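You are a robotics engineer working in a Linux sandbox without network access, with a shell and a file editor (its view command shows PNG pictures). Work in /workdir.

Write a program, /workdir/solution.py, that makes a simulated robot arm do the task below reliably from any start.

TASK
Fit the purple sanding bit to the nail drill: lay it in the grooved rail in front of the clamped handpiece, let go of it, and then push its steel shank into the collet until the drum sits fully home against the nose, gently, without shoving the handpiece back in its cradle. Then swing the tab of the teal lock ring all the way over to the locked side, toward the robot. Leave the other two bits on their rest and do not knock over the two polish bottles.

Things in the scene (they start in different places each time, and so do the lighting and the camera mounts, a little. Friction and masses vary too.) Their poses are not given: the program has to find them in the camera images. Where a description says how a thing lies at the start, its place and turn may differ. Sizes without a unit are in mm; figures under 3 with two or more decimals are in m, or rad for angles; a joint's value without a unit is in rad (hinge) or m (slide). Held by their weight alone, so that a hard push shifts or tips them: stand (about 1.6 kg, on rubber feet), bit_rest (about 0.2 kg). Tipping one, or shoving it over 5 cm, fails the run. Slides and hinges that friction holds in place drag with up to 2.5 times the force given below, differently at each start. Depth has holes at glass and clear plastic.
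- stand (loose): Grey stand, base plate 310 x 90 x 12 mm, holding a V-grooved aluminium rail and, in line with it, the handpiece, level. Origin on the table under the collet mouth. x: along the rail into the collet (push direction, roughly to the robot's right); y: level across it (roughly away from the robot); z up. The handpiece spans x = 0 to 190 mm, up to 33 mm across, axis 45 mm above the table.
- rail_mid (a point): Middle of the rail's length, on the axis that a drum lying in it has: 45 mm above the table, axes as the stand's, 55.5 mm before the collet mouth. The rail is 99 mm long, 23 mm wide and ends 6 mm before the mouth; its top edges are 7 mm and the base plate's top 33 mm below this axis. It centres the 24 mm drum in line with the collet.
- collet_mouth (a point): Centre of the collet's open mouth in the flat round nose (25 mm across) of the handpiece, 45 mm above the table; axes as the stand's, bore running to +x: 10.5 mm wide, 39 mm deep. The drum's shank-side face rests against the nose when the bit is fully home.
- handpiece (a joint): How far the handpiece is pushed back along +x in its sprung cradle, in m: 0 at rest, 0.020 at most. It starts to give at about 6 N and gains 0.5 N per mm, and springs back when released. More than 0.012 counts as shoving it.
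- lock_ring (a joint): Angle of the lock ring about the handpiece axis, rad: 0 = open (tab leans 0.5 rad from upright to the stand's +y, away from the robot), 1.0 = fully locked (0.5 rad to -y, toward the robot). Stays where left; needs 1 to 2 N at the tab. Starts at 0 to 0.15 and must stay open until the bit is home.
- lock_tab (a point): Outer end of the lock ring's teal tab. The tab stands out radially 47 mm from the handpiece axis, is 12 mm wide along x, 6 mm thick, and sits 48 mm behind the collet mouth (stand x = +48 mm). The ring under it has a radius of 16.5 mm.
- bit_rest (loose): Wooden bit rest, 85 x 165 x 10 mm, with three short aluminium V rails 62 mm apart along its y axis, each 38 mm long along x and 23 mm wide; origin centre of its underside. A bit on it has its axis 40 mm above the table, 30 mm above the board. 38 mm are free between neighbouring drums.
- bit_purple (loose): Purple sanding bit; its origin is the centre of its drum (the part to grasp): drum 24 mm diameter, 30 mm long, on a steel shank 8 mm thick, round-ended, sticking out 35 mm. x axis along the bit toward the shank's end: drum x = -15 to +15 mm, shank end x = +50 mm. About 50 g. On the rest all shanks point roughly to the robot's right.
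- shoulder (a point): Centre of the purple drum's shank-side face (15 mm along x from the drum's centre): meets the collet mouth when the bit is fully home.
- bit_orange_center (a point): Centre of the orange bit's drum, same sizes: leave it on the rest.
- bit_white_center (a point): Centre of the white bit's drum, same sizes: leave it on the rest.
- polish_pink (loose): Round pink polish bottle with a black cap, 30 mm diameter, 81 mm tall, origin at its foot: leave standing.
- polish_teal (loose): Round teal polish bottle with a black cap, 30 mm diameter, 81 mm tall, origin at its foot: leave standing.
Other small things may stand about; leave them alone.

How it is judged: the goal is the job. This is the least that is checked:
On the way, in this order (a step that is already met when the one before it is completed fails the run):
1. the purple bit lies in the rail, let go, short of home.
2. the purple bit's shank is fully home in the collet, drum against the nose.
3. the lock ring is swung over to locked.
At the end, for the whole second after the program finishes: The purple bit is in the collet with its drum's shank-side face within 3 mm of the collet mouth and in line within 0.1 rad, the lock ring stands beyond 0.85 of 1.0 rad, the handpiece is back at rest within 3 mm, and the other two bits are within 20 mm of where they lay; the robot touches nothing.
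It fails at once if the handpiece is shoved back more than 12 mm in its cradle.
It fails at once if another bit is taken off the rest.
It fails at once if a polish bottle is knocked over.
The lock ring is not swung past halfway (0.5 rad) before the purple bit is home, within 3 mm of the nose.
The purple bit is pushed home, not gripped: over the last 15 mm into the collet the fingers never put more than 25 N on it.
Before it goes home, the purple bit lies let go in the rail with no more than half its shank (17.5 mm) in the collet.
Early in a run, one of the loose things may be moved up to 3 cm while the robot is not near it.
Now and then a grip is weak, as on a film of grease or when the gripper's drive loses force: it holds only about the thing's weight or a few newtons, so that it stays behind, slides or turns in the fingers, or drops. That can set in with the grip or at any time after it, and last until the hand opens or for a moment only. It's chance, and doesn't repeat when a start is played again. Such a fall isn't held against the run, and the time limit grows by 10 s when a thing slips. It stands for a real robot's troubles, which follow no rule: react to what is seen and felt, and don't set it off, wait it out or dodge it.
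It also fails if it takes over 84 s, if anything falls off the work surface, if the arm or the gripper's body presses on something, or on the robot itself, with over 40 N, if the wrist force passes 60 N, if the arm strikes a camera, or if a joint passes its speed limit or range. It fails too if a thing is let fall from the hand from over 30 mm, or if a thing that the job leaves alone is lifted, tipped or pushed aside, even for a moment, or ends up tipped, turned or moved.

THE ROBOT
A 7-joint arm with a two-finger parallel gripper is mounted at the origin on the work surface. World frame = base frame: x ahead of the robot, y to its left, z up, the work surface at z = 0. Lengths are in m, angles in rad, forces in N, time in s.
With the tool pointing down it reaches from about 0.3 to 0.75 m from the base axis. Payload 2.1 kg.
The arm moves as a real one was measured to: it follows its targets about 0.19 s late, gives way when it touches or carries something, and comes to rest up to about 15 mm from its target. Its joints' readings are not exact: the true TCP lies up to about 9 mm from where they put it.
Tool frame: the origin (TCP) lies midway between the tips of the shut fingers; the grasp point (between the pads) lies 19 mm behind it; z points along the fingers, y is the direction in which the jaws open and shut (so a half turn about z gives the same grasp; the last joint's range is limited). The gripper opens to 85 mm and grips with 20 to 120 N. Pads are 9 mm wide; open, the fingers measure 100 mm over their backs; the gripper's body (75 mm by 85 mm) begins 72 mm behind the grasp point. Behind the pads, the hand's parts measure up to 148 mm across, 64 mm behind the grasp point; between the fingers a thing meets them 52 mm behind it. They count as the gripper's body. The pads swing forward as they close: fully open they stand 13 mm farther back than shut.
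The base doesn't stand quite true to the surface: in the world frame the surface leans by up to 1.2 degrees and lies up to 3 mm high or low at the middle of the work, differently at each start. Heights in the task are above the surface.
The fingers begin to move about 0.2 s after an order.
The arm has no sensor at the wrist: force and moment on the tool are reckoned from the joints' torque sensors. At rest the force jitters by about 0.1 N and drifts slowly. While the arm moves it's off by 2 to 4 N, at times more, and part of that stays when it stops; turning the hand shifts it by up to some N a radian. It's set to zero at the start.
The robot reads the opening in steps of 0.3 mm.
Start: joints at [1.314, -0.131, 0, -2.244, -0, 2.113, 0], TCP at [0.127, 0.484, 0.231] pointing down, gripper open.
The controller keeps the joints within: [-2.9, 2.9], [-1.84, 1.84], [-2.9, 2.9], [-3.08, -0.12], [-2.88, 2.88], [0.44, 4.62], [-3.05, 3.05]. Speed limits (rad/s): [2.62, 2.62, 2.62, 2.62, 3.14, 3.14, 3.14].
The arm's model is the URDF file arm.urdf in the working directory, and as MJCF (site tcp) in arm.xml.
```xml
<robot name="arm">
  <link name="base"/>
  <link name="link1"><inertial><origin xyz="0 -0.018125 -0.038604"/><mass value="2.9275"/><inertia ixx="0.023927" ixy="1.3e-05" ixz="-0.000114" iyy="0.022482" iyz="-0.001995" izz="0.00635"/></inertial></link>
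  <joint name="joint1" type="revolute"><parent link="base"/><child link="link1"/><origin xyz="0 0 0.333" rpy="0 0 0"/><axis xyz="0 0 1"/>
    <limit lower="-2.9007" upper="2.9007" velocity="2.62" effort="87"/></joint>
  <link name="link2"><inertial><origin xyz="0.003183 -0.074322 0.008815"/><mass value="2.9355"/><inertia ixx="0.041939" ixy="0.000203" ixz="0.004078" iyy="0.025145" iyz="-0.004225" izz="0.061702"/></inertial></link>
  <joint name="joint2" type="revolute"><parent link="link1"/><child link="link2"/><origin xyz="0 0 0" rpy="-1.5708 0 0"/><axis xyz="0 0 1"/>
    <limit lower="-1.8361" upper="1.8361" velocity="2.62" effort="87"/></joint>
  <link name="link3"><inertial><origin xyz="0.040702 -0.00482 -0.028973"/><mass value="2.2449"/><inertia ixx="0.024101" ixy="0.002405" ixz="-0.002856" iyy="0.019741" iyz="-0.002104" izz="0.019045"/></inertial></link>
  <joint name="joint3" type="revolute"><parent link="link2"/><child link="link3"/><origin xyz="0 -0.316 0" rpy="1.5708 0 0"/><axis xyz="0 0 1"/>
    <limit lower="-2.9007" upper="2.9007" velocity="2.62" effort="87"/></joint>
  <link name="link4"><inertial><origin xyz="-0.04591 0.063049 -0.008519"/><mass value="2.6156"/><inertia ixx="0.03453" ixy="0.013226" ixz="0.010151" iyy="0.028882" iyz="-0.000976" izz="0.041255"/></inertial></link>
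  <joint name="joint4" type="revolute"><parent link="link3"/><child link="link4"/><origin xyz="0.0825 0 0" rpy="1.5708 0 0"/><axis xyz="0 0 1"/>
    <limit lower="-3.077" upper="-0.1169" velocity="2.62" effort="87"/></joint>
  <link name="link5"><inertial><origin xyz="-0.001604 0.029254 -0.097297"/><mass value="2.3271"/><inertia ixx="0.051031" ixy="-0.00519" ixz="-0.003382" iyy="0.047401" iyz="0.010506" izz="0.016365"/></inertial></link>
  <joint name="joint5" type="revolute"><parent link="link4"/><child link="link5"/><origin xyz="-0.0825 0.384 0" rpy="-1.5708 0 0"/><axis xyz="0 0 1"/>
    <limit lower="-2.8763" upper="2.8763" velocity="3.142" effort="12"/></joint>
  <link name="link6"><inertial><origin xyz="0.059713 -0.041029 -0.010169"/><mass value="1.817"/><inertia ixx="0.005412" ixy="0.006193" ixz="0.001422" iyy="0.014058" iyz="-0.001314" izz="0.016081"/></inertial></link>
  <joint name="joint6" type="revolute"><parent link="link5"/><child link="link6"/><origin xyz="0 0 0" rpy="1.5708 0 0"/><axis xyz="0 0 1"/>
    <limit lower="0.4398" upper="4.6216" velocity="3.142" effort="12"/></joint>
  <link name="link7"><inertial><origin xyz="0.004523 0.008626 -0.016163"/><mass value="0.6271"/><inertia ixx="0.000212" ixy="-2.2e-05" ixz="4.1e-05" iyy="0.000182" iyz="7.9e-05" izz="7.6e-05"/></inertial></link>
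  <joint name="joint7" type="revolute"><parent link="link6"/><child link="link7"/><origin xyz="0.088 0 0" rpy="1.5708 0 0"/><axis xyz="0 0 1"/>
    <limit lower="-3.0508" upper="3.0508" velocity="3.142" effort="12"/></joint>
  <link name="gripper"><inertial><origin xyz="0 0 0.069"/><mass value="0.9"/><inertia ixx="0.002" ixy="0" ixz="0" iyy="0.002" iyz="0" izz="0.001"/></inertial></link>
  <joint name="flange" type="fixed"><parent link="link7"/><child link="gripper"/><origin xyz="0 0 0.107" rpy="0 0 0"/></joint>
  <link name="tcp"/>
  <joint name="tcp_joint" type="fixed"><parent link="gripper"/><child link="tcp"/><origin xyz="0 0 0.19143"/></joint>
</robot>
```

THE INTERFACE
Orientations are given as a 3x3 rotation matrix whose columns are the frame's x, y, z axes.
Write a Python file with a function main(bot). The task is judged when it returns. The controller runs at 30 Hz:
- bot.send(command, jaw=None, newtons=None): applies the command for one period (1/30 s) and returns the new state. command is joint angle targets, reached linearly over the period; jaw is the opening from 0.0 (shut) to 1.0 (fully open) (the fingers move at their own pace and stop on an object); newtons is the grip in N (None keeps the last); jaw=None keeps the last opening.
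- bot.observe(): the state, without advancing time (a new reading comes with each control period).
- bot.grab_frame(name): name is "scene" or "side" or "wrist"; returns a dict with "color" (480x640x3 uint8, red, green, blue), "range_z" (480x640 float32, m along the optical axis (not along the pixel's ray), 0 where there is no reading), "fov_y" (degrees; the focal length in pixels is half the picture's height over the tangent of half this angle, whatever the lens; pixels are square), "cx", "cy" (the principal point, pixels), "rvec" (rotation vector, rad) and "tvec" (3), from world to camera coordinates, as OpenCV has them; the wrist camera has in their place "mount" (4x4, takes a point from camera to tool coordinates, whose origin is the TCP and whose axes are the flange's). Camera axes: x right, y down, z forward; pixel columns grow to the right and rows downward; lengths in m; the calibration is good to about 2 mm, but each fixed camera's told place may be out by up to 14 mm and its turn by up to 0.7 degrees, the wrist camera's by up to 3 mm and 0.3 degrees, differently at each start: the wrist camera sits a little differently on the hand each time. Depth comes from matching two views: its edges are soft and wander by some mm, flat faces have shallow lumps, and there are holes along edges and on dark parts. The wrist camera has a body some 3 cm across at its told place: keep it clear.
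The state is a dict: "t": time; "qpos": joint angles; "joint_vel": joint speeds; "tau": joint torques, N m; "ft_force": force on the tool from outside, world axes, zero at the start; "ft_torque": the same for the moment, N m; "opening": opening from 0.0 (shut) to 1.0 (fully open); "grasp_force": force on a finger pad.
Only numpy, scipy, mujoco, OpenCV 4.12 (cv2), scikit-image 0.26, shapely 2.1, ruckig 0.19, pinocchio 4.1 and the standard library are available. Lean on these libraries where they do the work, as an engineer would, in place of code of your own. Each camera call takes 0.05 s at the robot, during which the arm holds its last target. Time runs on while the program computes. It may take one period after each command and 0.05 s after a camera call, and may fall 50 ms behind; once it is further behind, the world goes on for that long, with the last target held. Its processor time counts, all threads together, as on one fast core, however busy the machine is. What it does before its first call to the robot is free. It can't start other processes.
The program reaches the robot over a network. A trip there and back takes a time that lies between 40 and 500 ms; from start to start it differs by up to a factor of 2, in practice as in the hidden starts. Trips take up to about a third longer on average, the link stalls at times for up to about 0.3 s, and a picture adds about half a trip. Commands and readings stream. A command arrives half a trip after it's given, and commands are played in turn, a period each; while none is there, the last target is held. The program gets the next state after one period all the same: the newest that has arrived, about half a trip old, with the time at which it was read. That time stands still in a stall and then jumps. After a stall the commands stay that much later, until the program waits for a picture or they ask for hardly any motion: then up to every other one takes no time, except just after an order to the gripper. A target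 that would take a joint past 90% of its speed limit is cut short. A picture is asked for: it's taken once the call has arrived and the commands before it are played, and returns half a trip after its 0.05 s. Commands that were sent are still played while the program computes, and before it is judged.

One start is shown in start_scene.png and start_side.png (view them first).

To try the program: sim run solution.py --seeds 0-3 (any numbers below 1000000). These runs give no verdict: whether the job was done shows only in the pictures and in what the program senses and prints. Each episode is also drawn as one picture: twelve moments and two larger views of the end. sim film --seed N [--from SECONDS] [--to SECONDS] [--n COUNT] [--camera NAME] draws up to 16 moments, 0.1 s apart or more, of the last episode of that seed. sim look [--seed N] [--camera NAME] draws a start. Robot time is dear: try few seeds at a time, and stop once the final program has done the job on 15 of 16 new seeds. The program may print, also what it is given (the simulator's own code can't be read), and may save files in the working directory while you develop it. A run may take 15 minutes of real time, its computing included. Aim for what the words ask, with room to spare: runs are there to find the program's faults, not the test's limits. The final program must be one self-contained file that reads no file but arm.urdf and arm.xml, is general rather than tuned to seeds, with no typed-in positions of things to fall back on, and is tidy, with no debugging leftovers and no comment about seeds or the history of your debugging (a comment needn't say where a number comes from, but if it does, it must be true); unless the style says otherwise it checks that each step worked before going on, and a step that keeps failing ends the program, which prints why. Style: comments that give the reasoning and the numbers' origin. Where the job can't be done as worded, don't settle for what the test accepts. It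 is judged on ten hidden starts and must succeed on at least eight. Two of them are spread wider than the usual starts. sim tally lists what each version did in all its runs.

```bash
cd /workdir; ls -la; cat arm.xml; sim --help; nproc
```

View /workdir/start_scene.png

View /workdir/start_side.png

```text
total 888
drwxr-xr-x  3 agent agent   4096 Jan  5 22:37 .
drwxr-xr-x 23 root  root    4096 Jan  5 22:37 ..
-rw-r--r--  1 agent agent   3549 Jan  1  1970 arm.urdf
-rw-r--r--  1 agent agent   2519 Jan  1  1970 arm.xml
drwxr-xr-x  2 agent agent   4096 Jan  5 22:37 pics
-rw-r--r--  1 agent agent 418530 Jan  1  1970 start_scene.png
-rw-r--r--  1 agent agent 463159 Jan  1  1970 start_side.png
<mujoco model="arm">
  <compiler angle="radian" eulerseq="XYZ"/>
  <worldbody>
    <body name="link1" pos="0 0 0.333" euler="0 0 0">
      <joint name="joint1" axis="0 0 1" range="-2.9007 2.9007" armature="0.17"/>
      <inertial pos="0 -0.018125 -0.038604" mass="2.9275" fullinertia="0.023927 0.022482 0.00635 1.3e-05 -0.000114 -0.001995"/>
      <body name="link2" pos="0 0 0" euler="-1.5708 0 0">
        <joint name="joint2" axis="0 0 1" range="-1.8361 1.8361" armature="0.142"/>
        <inertial pos="0.003183 -0.074322 0.008815" mass="2.9355" fullinertia="0.041939 0.025145 0.061702 0.000203 0.004078 -0.004225"/>
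        <body name="link3" pos="0 -0.316 0" euler="1.5708 0 0">
          <joint name="joint3" axis="0 0 1" range="-2.9007 2.9007" armature="0.112"/>
          <inertial pos="0.040702 -0.00482 -0.028973" mass="2.2449" fullinertia="0.024101 0.019741 0.019045 0.002405 -0.002856 -0.002104"/>
          <body name="link4" pos="0.0825 0 0" euler="1.5708 0 0">
            <joint name="joint4" axis="0 0 1" range="-3.077 -0.1169" armature="0.115"/>
            <inertial pos="-0.04591 0.063049 -0.008519" mass="2.6156" fullinertia="0.03453 0.028882 0.041255 0.013226 0.010151 -0.000976"/>
            <body name="link5" pos="-0.0825 0.384 0" euler="-1.5708 0 0">
              <joint name="joint5" axis="0 0 1" range="-2.8763 2.8763" armature="0.0456"/>
              <inertial pos="-0.001604 0.029254 -0.097297" mass="2.3271" fullinertia="0.051031 0.047401 0.016365 -0.00519 -0.003382 0.010506"/>
              <body name="link6" pos="0 0 0" euler="1.5708 0 0">
                <joint name="joint6" axis="0 0 1" range="0.4398 4.6216" armature="0.0421"/>
                <inertial pos="0.059713 -0.041029 -0.010169" mass="1.817" fullinertia="0.005412 0.014058 0.016081 0.006193 0.001422 -0.001314"/>
                <body name="link7" pos="0.088 0 0" euler="1.5708 0 0">
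                  <joint name="joint7" axis="0 0 1" range="-3.0508 3.0508" armature="0.0293"/>
                  <inertial pos="0.004523 0.008626 -0.016163" mass="0.6271" fullinertia="0.000212 0.000182 7.6e-05 -2.2e-05 4.1e-05 7.9e-05"/>
                  <body name="gripper" pos="0 0 0.107" euler="0 0 0">
                    <inertial pos="0 0 0.069" mass="0.9" diaginertia="0.002 0.002 0.001"/>
                    <site name="tcp" pos="0 0 0.19143"/>
                  </body>
                </body>
              </body>
            </body>
          </body>
        </body>
      </body>
    </body>
  </worldbody>
</mujoco>usage: sim [-h] {run,look,film,tally} ...

positional arguments:
  {run,look,film,tally}

options:
  -h, --help            show this help message and exit
4
```

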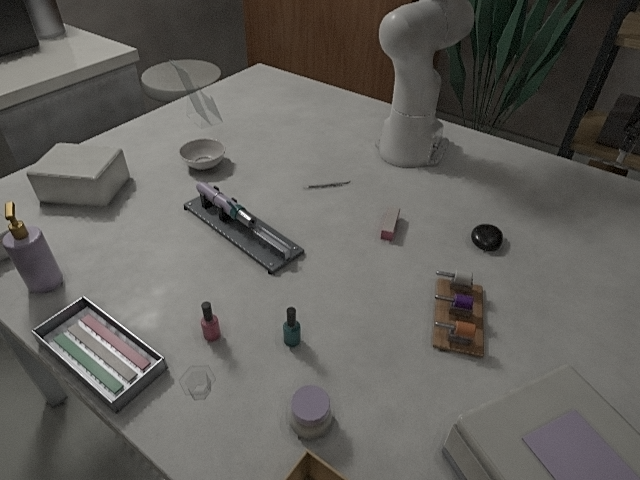

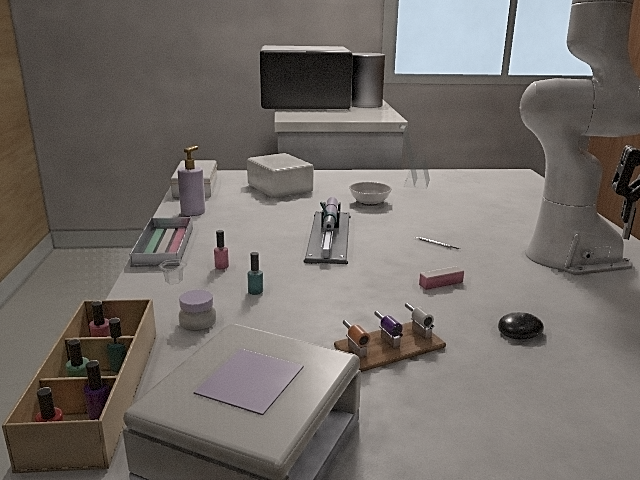

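```bash
cd /workdir; for c in run look film tally; do sim $c --help; done; ls pics; python -c "import numpy,scipy,cv2,mujoco;print(numpy.__version__,scipy.__version__,mujoco.__version__)"; python -c "import matplotlib"; python --version
```

```bash
cd /workdir; for s in 1 2 3; do sim look --seed $s; done; sim look --seed 1 --camera wrist; ls pics
```

```text
usage: sim run [-h] [--seeds SEEDS] [--film] program

positional arguments:
  program

options:
  -h, --help     show this help message and exit
  --seeds SEEDS
  --film
usage: sim look [-h] [--seed SEED] [--camera CAMERA]

options:
  -h, --help       show this help message and exit
  --seed SEED
  --camera CAMERA
usage: sim film [-h] [--seed SEED] [--from START] [--to STOP] [--n N]
                [--camera CAMERA]

options:
  -h, --help       show this help message and exit
  --seed SEED
  --from START
  --to STOP
  --n N
  --camera CAMERA
usage: sim tally [-h] [program]

positional arguments:
  program

options:
  -h, --help  show this help message and exit
2.3.5 1.16.1 3.10.0
Python 3.13.15
Traceback (most recent call last):
  File "<string>", line 1, in <module>
    import matplotlib
ModuleNotFoundError: No module named 'matplotlib'
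```

```text
picture: /workdir/pics/look_1.png
picture: /workdir/pics/look_2.png
picture: /workdir/pics/look_3.png
picture: /workdir/pics/look_4.png
look_1.png
look_2.png
look_3.png
look_4.png
```

View /workdir/pics/look_1.png

View /workdir/pics/look_2.png

View /workdir/pics/look_3.png

View /workdir/pics/look_4.png

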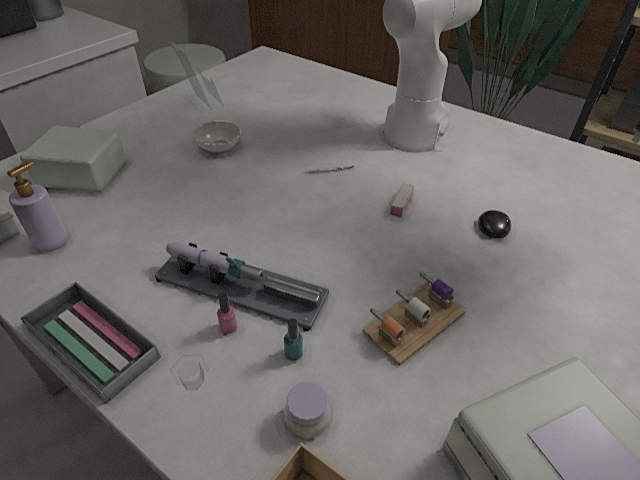

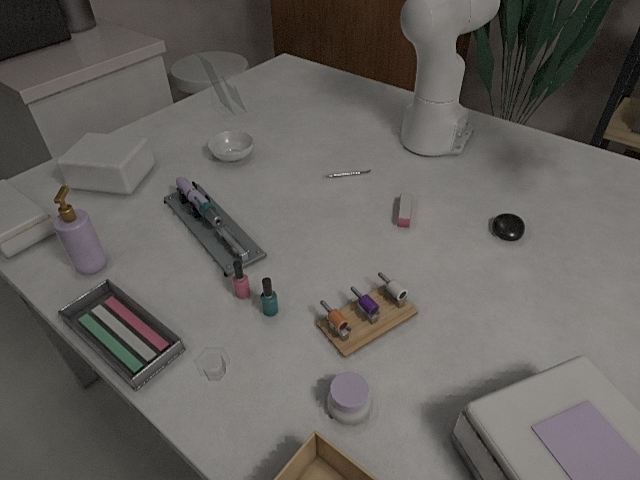

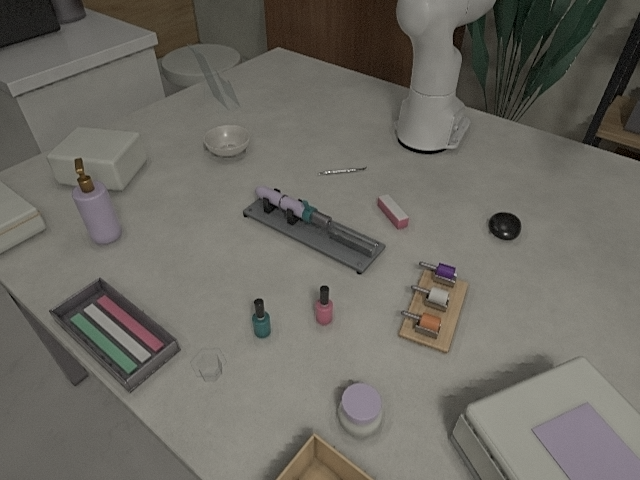

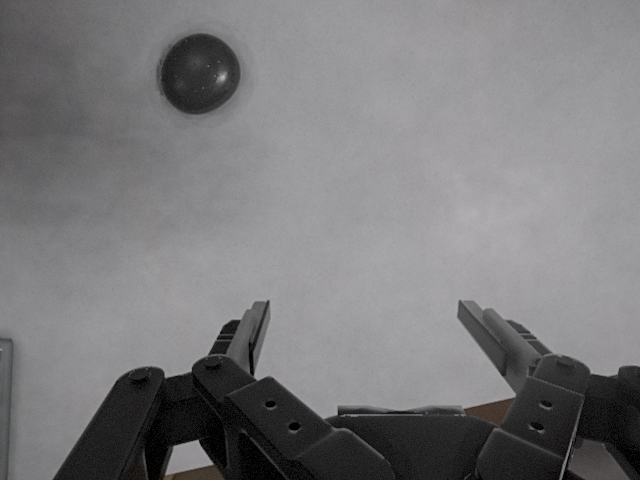

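```bash
cd /workdir; ls . pics; mkdir -p dev data; cat > dev/grab.py <<'E'
import numpy as np, pickle, time
def main(bot):
    s=bot.observe(); print(s)
    out={}
    for n in ("scene","side","wrist"):
        f=bot.grab_frame(n); out[n]=f
        print(n,{k:v for k,v in f.items() if k not in("color","range_z")}, bot.observe()["t"])
    out["s"]=s
    pickle.dump(out,open("/workdir/data/start_%d.pkl"%(int(abs(out["scene"]["tvec"][0])*1e6)),"wb"))
E
sim run dev/grab.py --seeds 0-2; ls -lt data
```

```text
.:
arm.urdf
arm.xml
pics
start_scene.png
start_side.png

pics:
look_1.png
look_2.png
look_3.png
look_4.png
seed 0: ran (2.24 s)
  peaks (forces smoothed over 0.04 s; joint_speed as a share of its limit): {'wrist_N': 0.04, 'joint_speed': 0.0}
  printed:
    {'t': 0.0, 'qpos': array([ 1.31399672e+00, -1.31864632e-01,  6.57384983e-06, -2.24342094e+00,
            1.04464627e-07,  2.11256833e+00,  6.54011144e-06]), 'joint_vel': array([-8.57787842e-04, -5.62222662e-04, -8.15421263e-04, -4.46474174e-05,
            3.93489940e-04,  1.84847472e-03,  9.37450013e-05]), 'tau': array([ -0.12335903, -26.40128347,  -0.2198166 ,  22.94157188,
             0.67665503,   2.3164967 ,   0.05510149]), 'ft_force': array([0., 0., 0.]), 'ft_torque': array([-0.00404878, -0.0026189 , -0.00609   ]), 'grasp_force': 0.0, 'opening': 1.0010772833723653}
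    scene {'fov_y': 54.231844249899076, 'cx': 314.3721522753762, 'cy': 238.98718270331509, 'rvec': array([ 1.10005734,  2.36211857, -0.98854336]), 'tvec': array([ 0.27626052, -0.25230209,  1.26087424])} 0.2083
    side {'fov_y': 44.758853841487536, 'cx': 331.45691613869775, 'cy': 240.61518307341717, 'rvec': array([ 0.05999765,  2.55569449, -1.72486468]), 'tvec': array([0.54011793, 0.04546263, 1.26781305])} 0.55
    wrist {'fov_y': 65.14994811551688, 'cx': 321.15462031815855, 'cy': 240.99103358527628, 'mount': array([[-1.84879235e-04,  9.66347949e-01,  2.57238424e-01,
            -7.38374926e-02],
           [-9.99999755e-01, -3.52219732e-04,  6.04449460e-04,
             2.11829000e-02],
           [ 6.74712944e-04, -2.57238249e-01,  9.66347778e-01,
            -1.70903579e-01],
           [ 0.00000000e+00,  0.00000000e+00,  0.00000000e+00,
             1.00000000e+00]])} 0.85
seed 1: ran (2.08 s)
  peaks (forces smoothed over 0.04 s; joint_speed as a share of its limit): {'wrist_N': 0.04, 'joint_speed': 0.0}
  printed:
    {'t': 0.0, 'qpos': array([ 1.31400078e+00, -1.31845809e-01,  7.26257950e-07, -2.24342055e+00,
            1.10831788e-06,  2.11259026e+00, -1.81441769e-06]), 'joint_vel': array([-8.40984593e-04, -2.42686235e-05,  1.05574891e-03,  1.15912860e-03,
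            7.65665987e-04,  6.18881468e-04,  4.24389771e-04]), 'tau': array([ -0.46068701, -25.92976148,  -0.58828952,  23.11284982,
             0.71181415,   2.36595707,   0.05396787]), 'ft_force': array([0., 0., 0.]), 'ft_torque': array([ 0.00600968, -0.01374987,  0.00406804]), 'grasp_force': 0.0, 'opening': 1.0010772833723653}
    scene {'fov_y': 54.231844249899076, 'cx': 314.3721522753762, 'cy': 238.98718270331509, 'rvec': array([ 1.13239782,  2.31057224, -1.01254709]), 'tvec': array([ 0.25845964, -0.27121027,  1.23788977])} 0.1833
    side {'fov_y': 44.758853841487536, 'cx': 331.45691613869775, 'cy': 240.61518307341717, 'rvec': array([ 0.11347431,  2.55426639, -1.7412364 ]), 'tvec': array([0.53319711, 0.02840372, 1.29166697])} 0.45
    wrist {'fov_y': 65.14994811551688, 'cx': 321.15462031815855, 'cy': 240.99103358527628, 'mount': array([[-1.84879235e-04,  9.66347949e-01,  2.57238424e-01,
            -7.38376517e-02],
           [-9.99999755e-01, -3.52219732e-04,  6.04449460e-04,
             2.11844355e-02],
           [ 6.74712944e-04, -2.57238249e-01,  9.66347778e-01,
            -1.70903788e-01],
           [ 0.00000000e+00,  0.00000000e+00,  0.00000000e+00,
             1.00000000e+00]])} 0.725
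seed 2: ran (2.54 s)
  peaks (forces smoothed over 0.04 s; joint_speed as a share of its limit): {'wrist_N': 0.04, 'joint_speed': 0.0}
  printed:
    {'t': 0.0, 'qpos': array([ 1.31400637e+00, -1.31864230e-01,  2.36985087e-06, -2.24342271e+00,
           -3.32142452e-06,  2.11258175e+00,  1.04047339e-06]), 'joint_vel': array([ 0.00060495,  0.00013118,  0.00034258, -0.00055643,  0.00023392,
            0.00036586, -0.00028823]), 'tau': array([-4.11147427e-02, -2.64949604e+01, -1.66683696e-01,  2.29115987e+01,
            6.87877047e-01,  2.31125291e+00,  1.17117612e-02]), 'ft_force': array([0., 0., 0.]), 'ft_torque': array([ 0.00151352,  0.00789611, -0.00430052]), 'grasp_force': 0.0, 'opening': 1.0010772833723653}
    scene {'fov_y': 54.231844249899076, 'cx': 314.3721522753762, 'cy': 238.98718270331509, 'rvec': array([ 1.11871259,  2.36119517, -1.02152665]), 'tvec': array([ 0.29410946, -0.27312027,  1.25622247])} 0.2917
    side {'fov_y': 44.758853841487536, 'cx': 331.45691613869775, 'cy': 240.61518307341717, 'rvec': array([ 0.07217199,  2.60332741, -1.70742603]), 'tvec': array([0.56223652, 0.02640984, 1.29089101])} 0.6833
    wrist {'fov_y': 65.14994811551688, 'cx': 321.15462031815855, 'cy': 240.99103358527628, 'mount': array([[-1.84879235e-04,  9.66347949e-01,  2.57238424e-01,
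            -7.38371134e-02],
           [-9.99999755e-01, -3.52219732e-04,  6.04449460e-04,
             2.11907615e-02],
           [ 6.74712944e-04, -2.57238249e-01,  9.66347778e-01,
            -1.70901867e-01],
           [ 0.00000000e+00,  0.00000000e+00,  0.00000000e+00,
             1.00000000e+00]])} 1.1333
3 run
total 18912
-rw-r--r-- 1 agent agent 6452725 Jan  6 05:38 start_276260.pkl
-rw-r--r-- 1 agent agent 6452725 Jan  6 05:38 start_294109.pkl
-rw-r--r-- 1 agent agent 6452725 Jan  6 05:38 start_258459.pkl
```

```bash
cd /workdir; cat > dev/top.py <<'E'
import numpy as np, pickle, cv2, glob, mujoco
np.set_printoptions(precision=4,suppress=True)
def cloud(f):
    z=f["range_z"]; h,w=z.shape; fl=h/2/np.tan(np.radians(f["fov_y"])/2)
    u,v=np.meshgrid(np.arange(w),np.arange(h))
    P=np.stack([(u-f["cx"])/fl*z,(v-f["cy"])/fl*z,z],-1)
    R=cv2.Rodrigues(f["rvec"])[0]
    print("cam at",-R.T@f["tvec"])
    return (P-f["tvec"])@R
rows=[]
for fn in sorted(glob.glob("data/start_*")):
    d=pickle.load(open(fn,"rb")); row=[]
    for n in("scene","side"):
        f=d[n];P=cloud(f);m=f["range_z"]>0
        p=P[m];c=f["color"][m]
        o=np.argsort(p[:,2]);p=p[o];c=c[o]
        r=((0.95-p[:,0])/0.002).astype(int);k=((0.45-p[:,1])/0.002).astype(int)
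        ok=(r>=0)&(r<400)&(k>=0)&(k<450)&(p[:,2]<0.3)
        im=np.zeros((400,450,3),np.uint8);im[r[ok],k[ok]]=c[ok][:,::-1]
        hm=np.zeros((400,450),np.uint8);hm[r[ok],k[ok]]=np.clip((p[ok,2]+0.02)*2000,0,255)
        row+=[im,cv2.applyColorMap(hm,cv2.COLORMAP_TURBO)]
    rows.append(np.hstack(row))
cv2.imwrite("pics/top.png",np.vstack(rows))
m=mujoco.MjModel.from_xml_path("arm.xml");dd=mujoco.MjData(m);dd.qpos[:]=d["s"]["qpos"];mujoco.mj_kinematics(m,dd);print(dd.site_xpos,dd.site_xmat.reshape(3,3))
f=d["wrist"];z=f["range_z"];print(z[z>0].min())
cv2.imwrite("pics/w.png",np.hstack([f["color"][...,::-1],cv2.applyColorMap(np.clip(z*500,0,255).astype(np.uint8),cv2.COLORMAP_TURBO)]))
E
python dev/top.py
```

View /workdir/pics/top.png

View /workdir/pics/w.png

```text
cam at [1.0378 0.4524 0.6253]
cam at [0.6349 1.1406 0.4994]
cam at [1.0214 0.4632 0.6871]
cam at [0.627  1.1211 0.5012]
cam at [1.0355 0.4742 0.6648]
cam at [0.6232 1.1416 0.54  ]
[[0.127  0.4838 0.2318]] [[ 0.254   0.9672  0.0003]
 [ 0.9672 -0.254   0.001 ]
 [ 0.001  -0.     -1.    ]]
0.062076267
```

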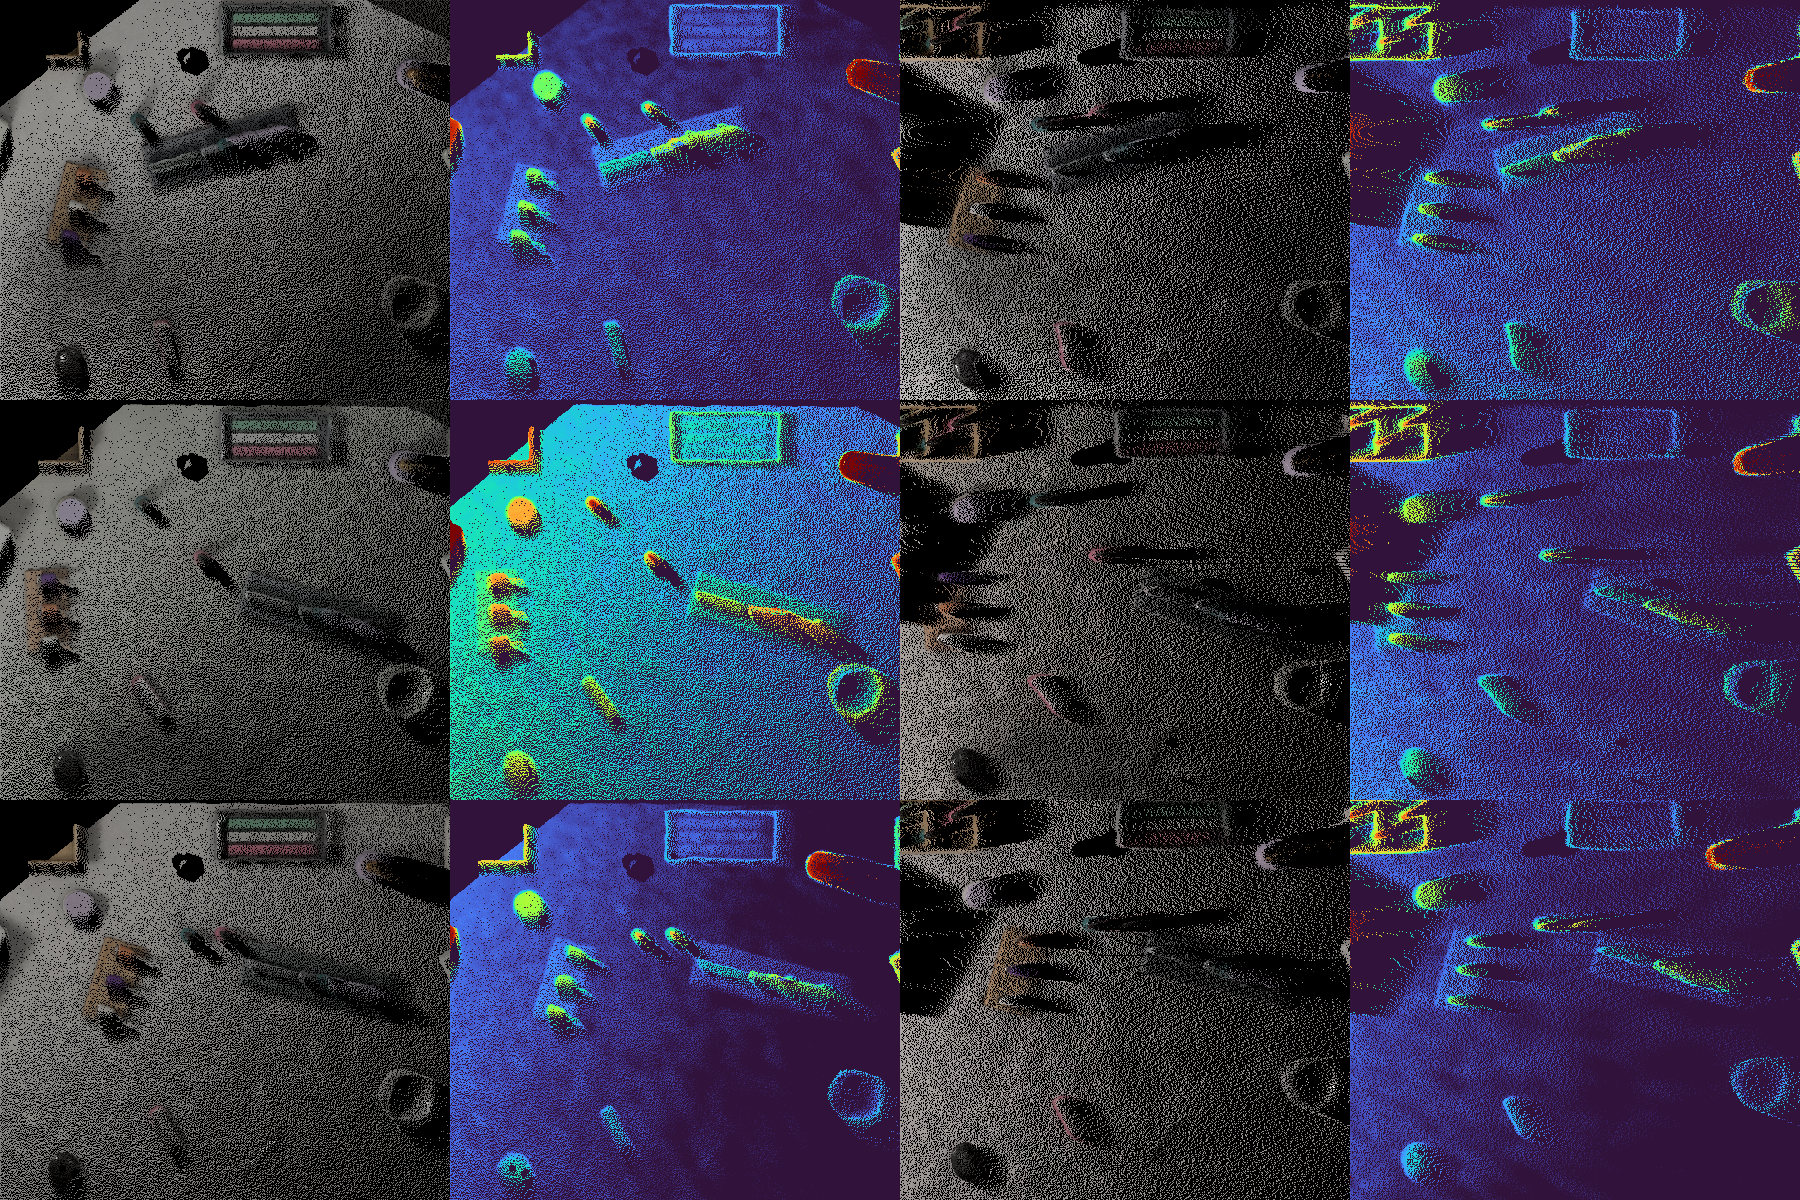

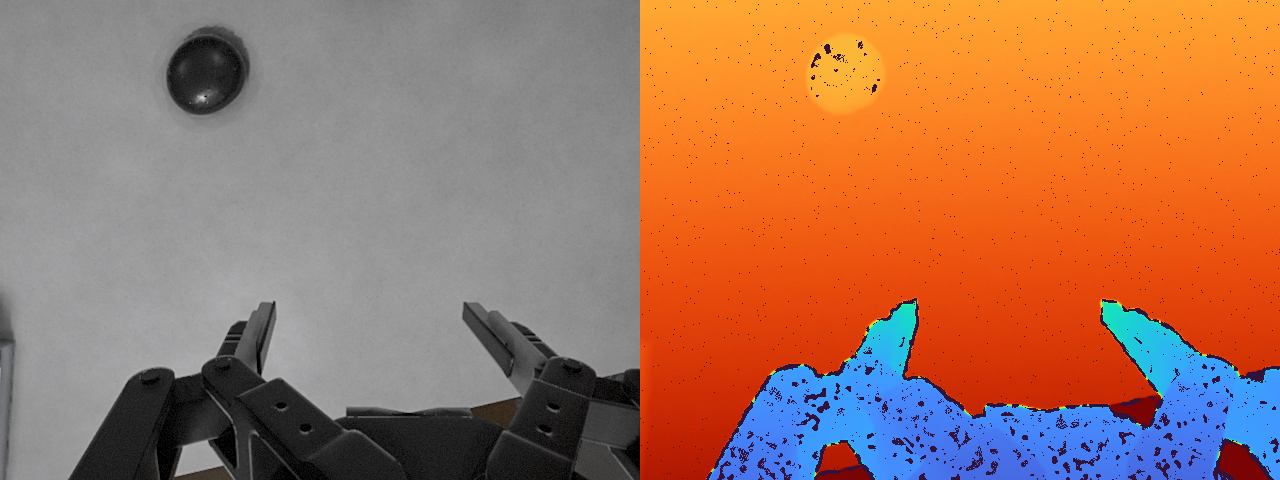

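```bash
cd /workdir; cat > dev/survey.py <<'E'
import numpy as np, pickle, cv2, mujoco
from scipy.spatial.transform import Rotation as Rot
M=mujoco.MjModel.from_xml_path("arm.xml");D=mujoco.MjData(M)
def fk(q):
    D.qpos[:]=q;mujoco.mj_kinematics(M,D);return D.site_xpos[0].copy(),D.site_xmat[0].reshape(3,3).copy()
def ik(p,R,q):
    q=q.copy();J=np.zeros((6,7))
    for _ in range(20):
        p0,R0=fk(q);e=np.r_[p-p0,cv2.Rodrigues(R@R0.T)[0].ravel()]
        if np.abs(e).max()<2e-5:break
        mujoco.mj_comPos(M,D);mujoco.mj_jacSite(M,D,J[:3],J[3:],0)
        i=[0,1,3,4,5,6];q[i]+=np.linalg.solve(J[:,i].T@J[:,i]+1e-5*np.eye(6),J[:,i].T@e)
    return q
def down(y): c,s=np.cos(y),np.sin(y);return np.array([[c,s,0],[s,-c,0],[0,0,-1.]])
def coarse(f):
    z=f["range_z"]; h,w=z.shape; fl=h/2/np.tan(np.radians(f["fov_y"])/2)
    u,v=np.meshgrid(np.arange(w),np.arange(h))
    P=np.stack([(u-f["cx"])/fl*z,(v-f["cy"])/fl*z,z],-1)
    P=(P-f["tvec"])@cv2.Rodrigues(f["rvec"])[0]
    m=(z>0)&(P[...,0]>.25)&(P[...,0]<.85)&(abs(P[...,1])<.55)&(abs(P[...,2])<.2)
    p=P[m][::20];A=np.c_[p[:,:2],np.ones(len(p))];c=np.array([0,0,np.median(p[:,2])])
    for t in(.02,.01,.006,.004): k=abs(A@c-p[:,2])<t;c=np.linalg.lstsq(A[k],p[k,2],rcond=None)[0]
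    H=P[...,2]-P[...,:2]@c[:2]-c[2]
    hsv=cv2.cvtColor(cv2.GaussianBlur(f["color"],(3,3),0),cv2.COLOR_RGB2HSV)
    pm=m&(hsv[...,0]>125)&(hsv[...,0]<150)&(hsv[...,1]>110)&(hsv[...,2]>25)&(H<.07)
    n,l,st,_=cv2.connectedComponentsWithStats(pm.astype(np.uint8));k=1+st[1:,4].argmax()
    bit=np.median(P[l==k],0)
    g=.005;i=((P[m][:,0]-.25)/g).astype(int);j=((P[m][:,1]+.55)/g).astype(int)
    N=np.bincount(i*220+j,minlength=120*220).reshape(120,220);S=np.bincount(i*220+j,H[m],120*220).reshape(120,220)/np.maximum(N,1)
    lay=[(N>0)&(S<.006),(S>=.006)&(S<.02),(S>=.02)&(S<.046),(S>=.04)&(S<.075)]
    best=(-1e9,)
    X,Y=np.meshgrid(np.arange(-44,45)*g,np.arange(-44,45)*g,indexing="ij")
    lay=[np.pad(a.astype(np.float32),44) for a in lay]
    for yaw in np.arange(-2.6,-.5,.06):
        x=X*np.cos(yaw)+Y*np.sin(yaw);y=abs(-X*np.sin(yaw)+Y*np.cos(yaw))
        pl=(x>-.115)&(x<.195)&(y<.045)
        T=[((x>-.13)&(x<.21)&(y<.06)&~pl)*.5-pl*1.,pl&(y>.018),((x>-.105)&(x<-.006)&(y<.012))*2.,((x>0)&(x<.19)&(y<.015))*2.]
        sc=sum(cv2.matchTemplate(a,t.astype(np.float32),cv2.TM_CCORR) for a,t in zip(lay,T))
        a,b=np.unravel_index(sc.argmax(),sc.shape)
        if sc[a,b]>best[0]:best=(sc[a,b],.25+(a+.5)*g,-.55+(b+.5)*g,yaw)
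    print("plane",c,"bit",bit,sorted(st[1:,4])[-3:],"stand",best)
    return bit,best[1:]
def main(bot):
    log=[];frames=[];s=bot.observe();q=s["qpos"].copy();cur=[*fk(q)[0],1.314]
    def send(q,j=None):
        s=bot.send(q,j,40);log.append((q.copy(),s))
    def go(t,T,hold,j=None):
        nonlocal q,cur
        a=np.array(cur);t=np.array(t);n=int(T*30)
        for k in range(1,n+1):
            u=k/n;x=a+(t-a)*(10*u**3-15*u**4+6*u**5);q=ik(x[:3],down(x[3]),q);send(q,j)
        for k in range(int(hold*30)):send(q,j)
        cur=t
    def snap(n="wrist"):
        f=bot.grab_frame(n);f["s"]=bot.observe();frames.append(f);return f
    f=snap("scene");bit,(x,y,yaw)=coarse(f);snap()
    go([bit[0],bit[1]+.02,.16,1.57],1.6,.8);snap()
    go([bit[0],bit[1]+.0,.10,1.57],.8,.8,.5);snap()
    e=np.array([np.cos(yaw),np.sin(yaw)]);o=np.array([x,y])
    go([bit[0],bit[1],.16,1.57],.7,0)
    go([*(o-.04*e),.17,yaw+np.pi],1.6,.8,1.);snap()
    go([*(o-.06*e),.10,yaw+np.pi],1,.8,.28);snap()
    go([*(o-.03*e),.10,yaw+np.pi],2,.8,0.);snap()
    go([*(o-.03*e),.14,yaw+np.pi],1,.3,0.)
    go([*(o+.048*e),.14,yaw+np.pi],1,.8,0.);snap()
    pickle.dump((log,frames),open("/workdir/data/sv_%d.pkl"%(int(abs(f["tvec"][0])*1e6)),"wb"))
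if __name__=="__main__":
    import glob,time
    for fn in sorted(glob.glob("data/start_*")):
        t=time.process_time();coarse(pickle.load(open(fn,"rb"))["scene"]);print(time.process_time()-t)
E
python dev/survey.py
```

```text
plane [-0.01485405  0.00443981 -0.00344995] bit [0.48261845 0.3078184  0.0359862 ] [np.int32(121)] stand (np.float32(1021.0), np.float64(0.6375), np.float64(0.04249999999999998), np.float64(-1.279999999999999))
0.13071218399999995
Traceback (most recent call last):
  File "/workdir/dev/survey.py", line 70, in <module>
    t=time.process_time();coarse(pickle.load(open(fn,"rb"))["scene"]);print(time.process_time()-t)
                          ~~~~~~^^^^^^^^^^^^^^^^^^^^^^^^^^^^^^^^^^^^^
  File "/workdir/dev/survey.py", line 26, in coarse
    n,l,st,_=cv2.connectedComponentsWithStats(pm.astype(np.uint8));k=1+st[1:,4].argmax()
                                                                       ~~~~~~~~~~~~~~~^^
ValueError: attempt to get argmax of an empty sequence
```

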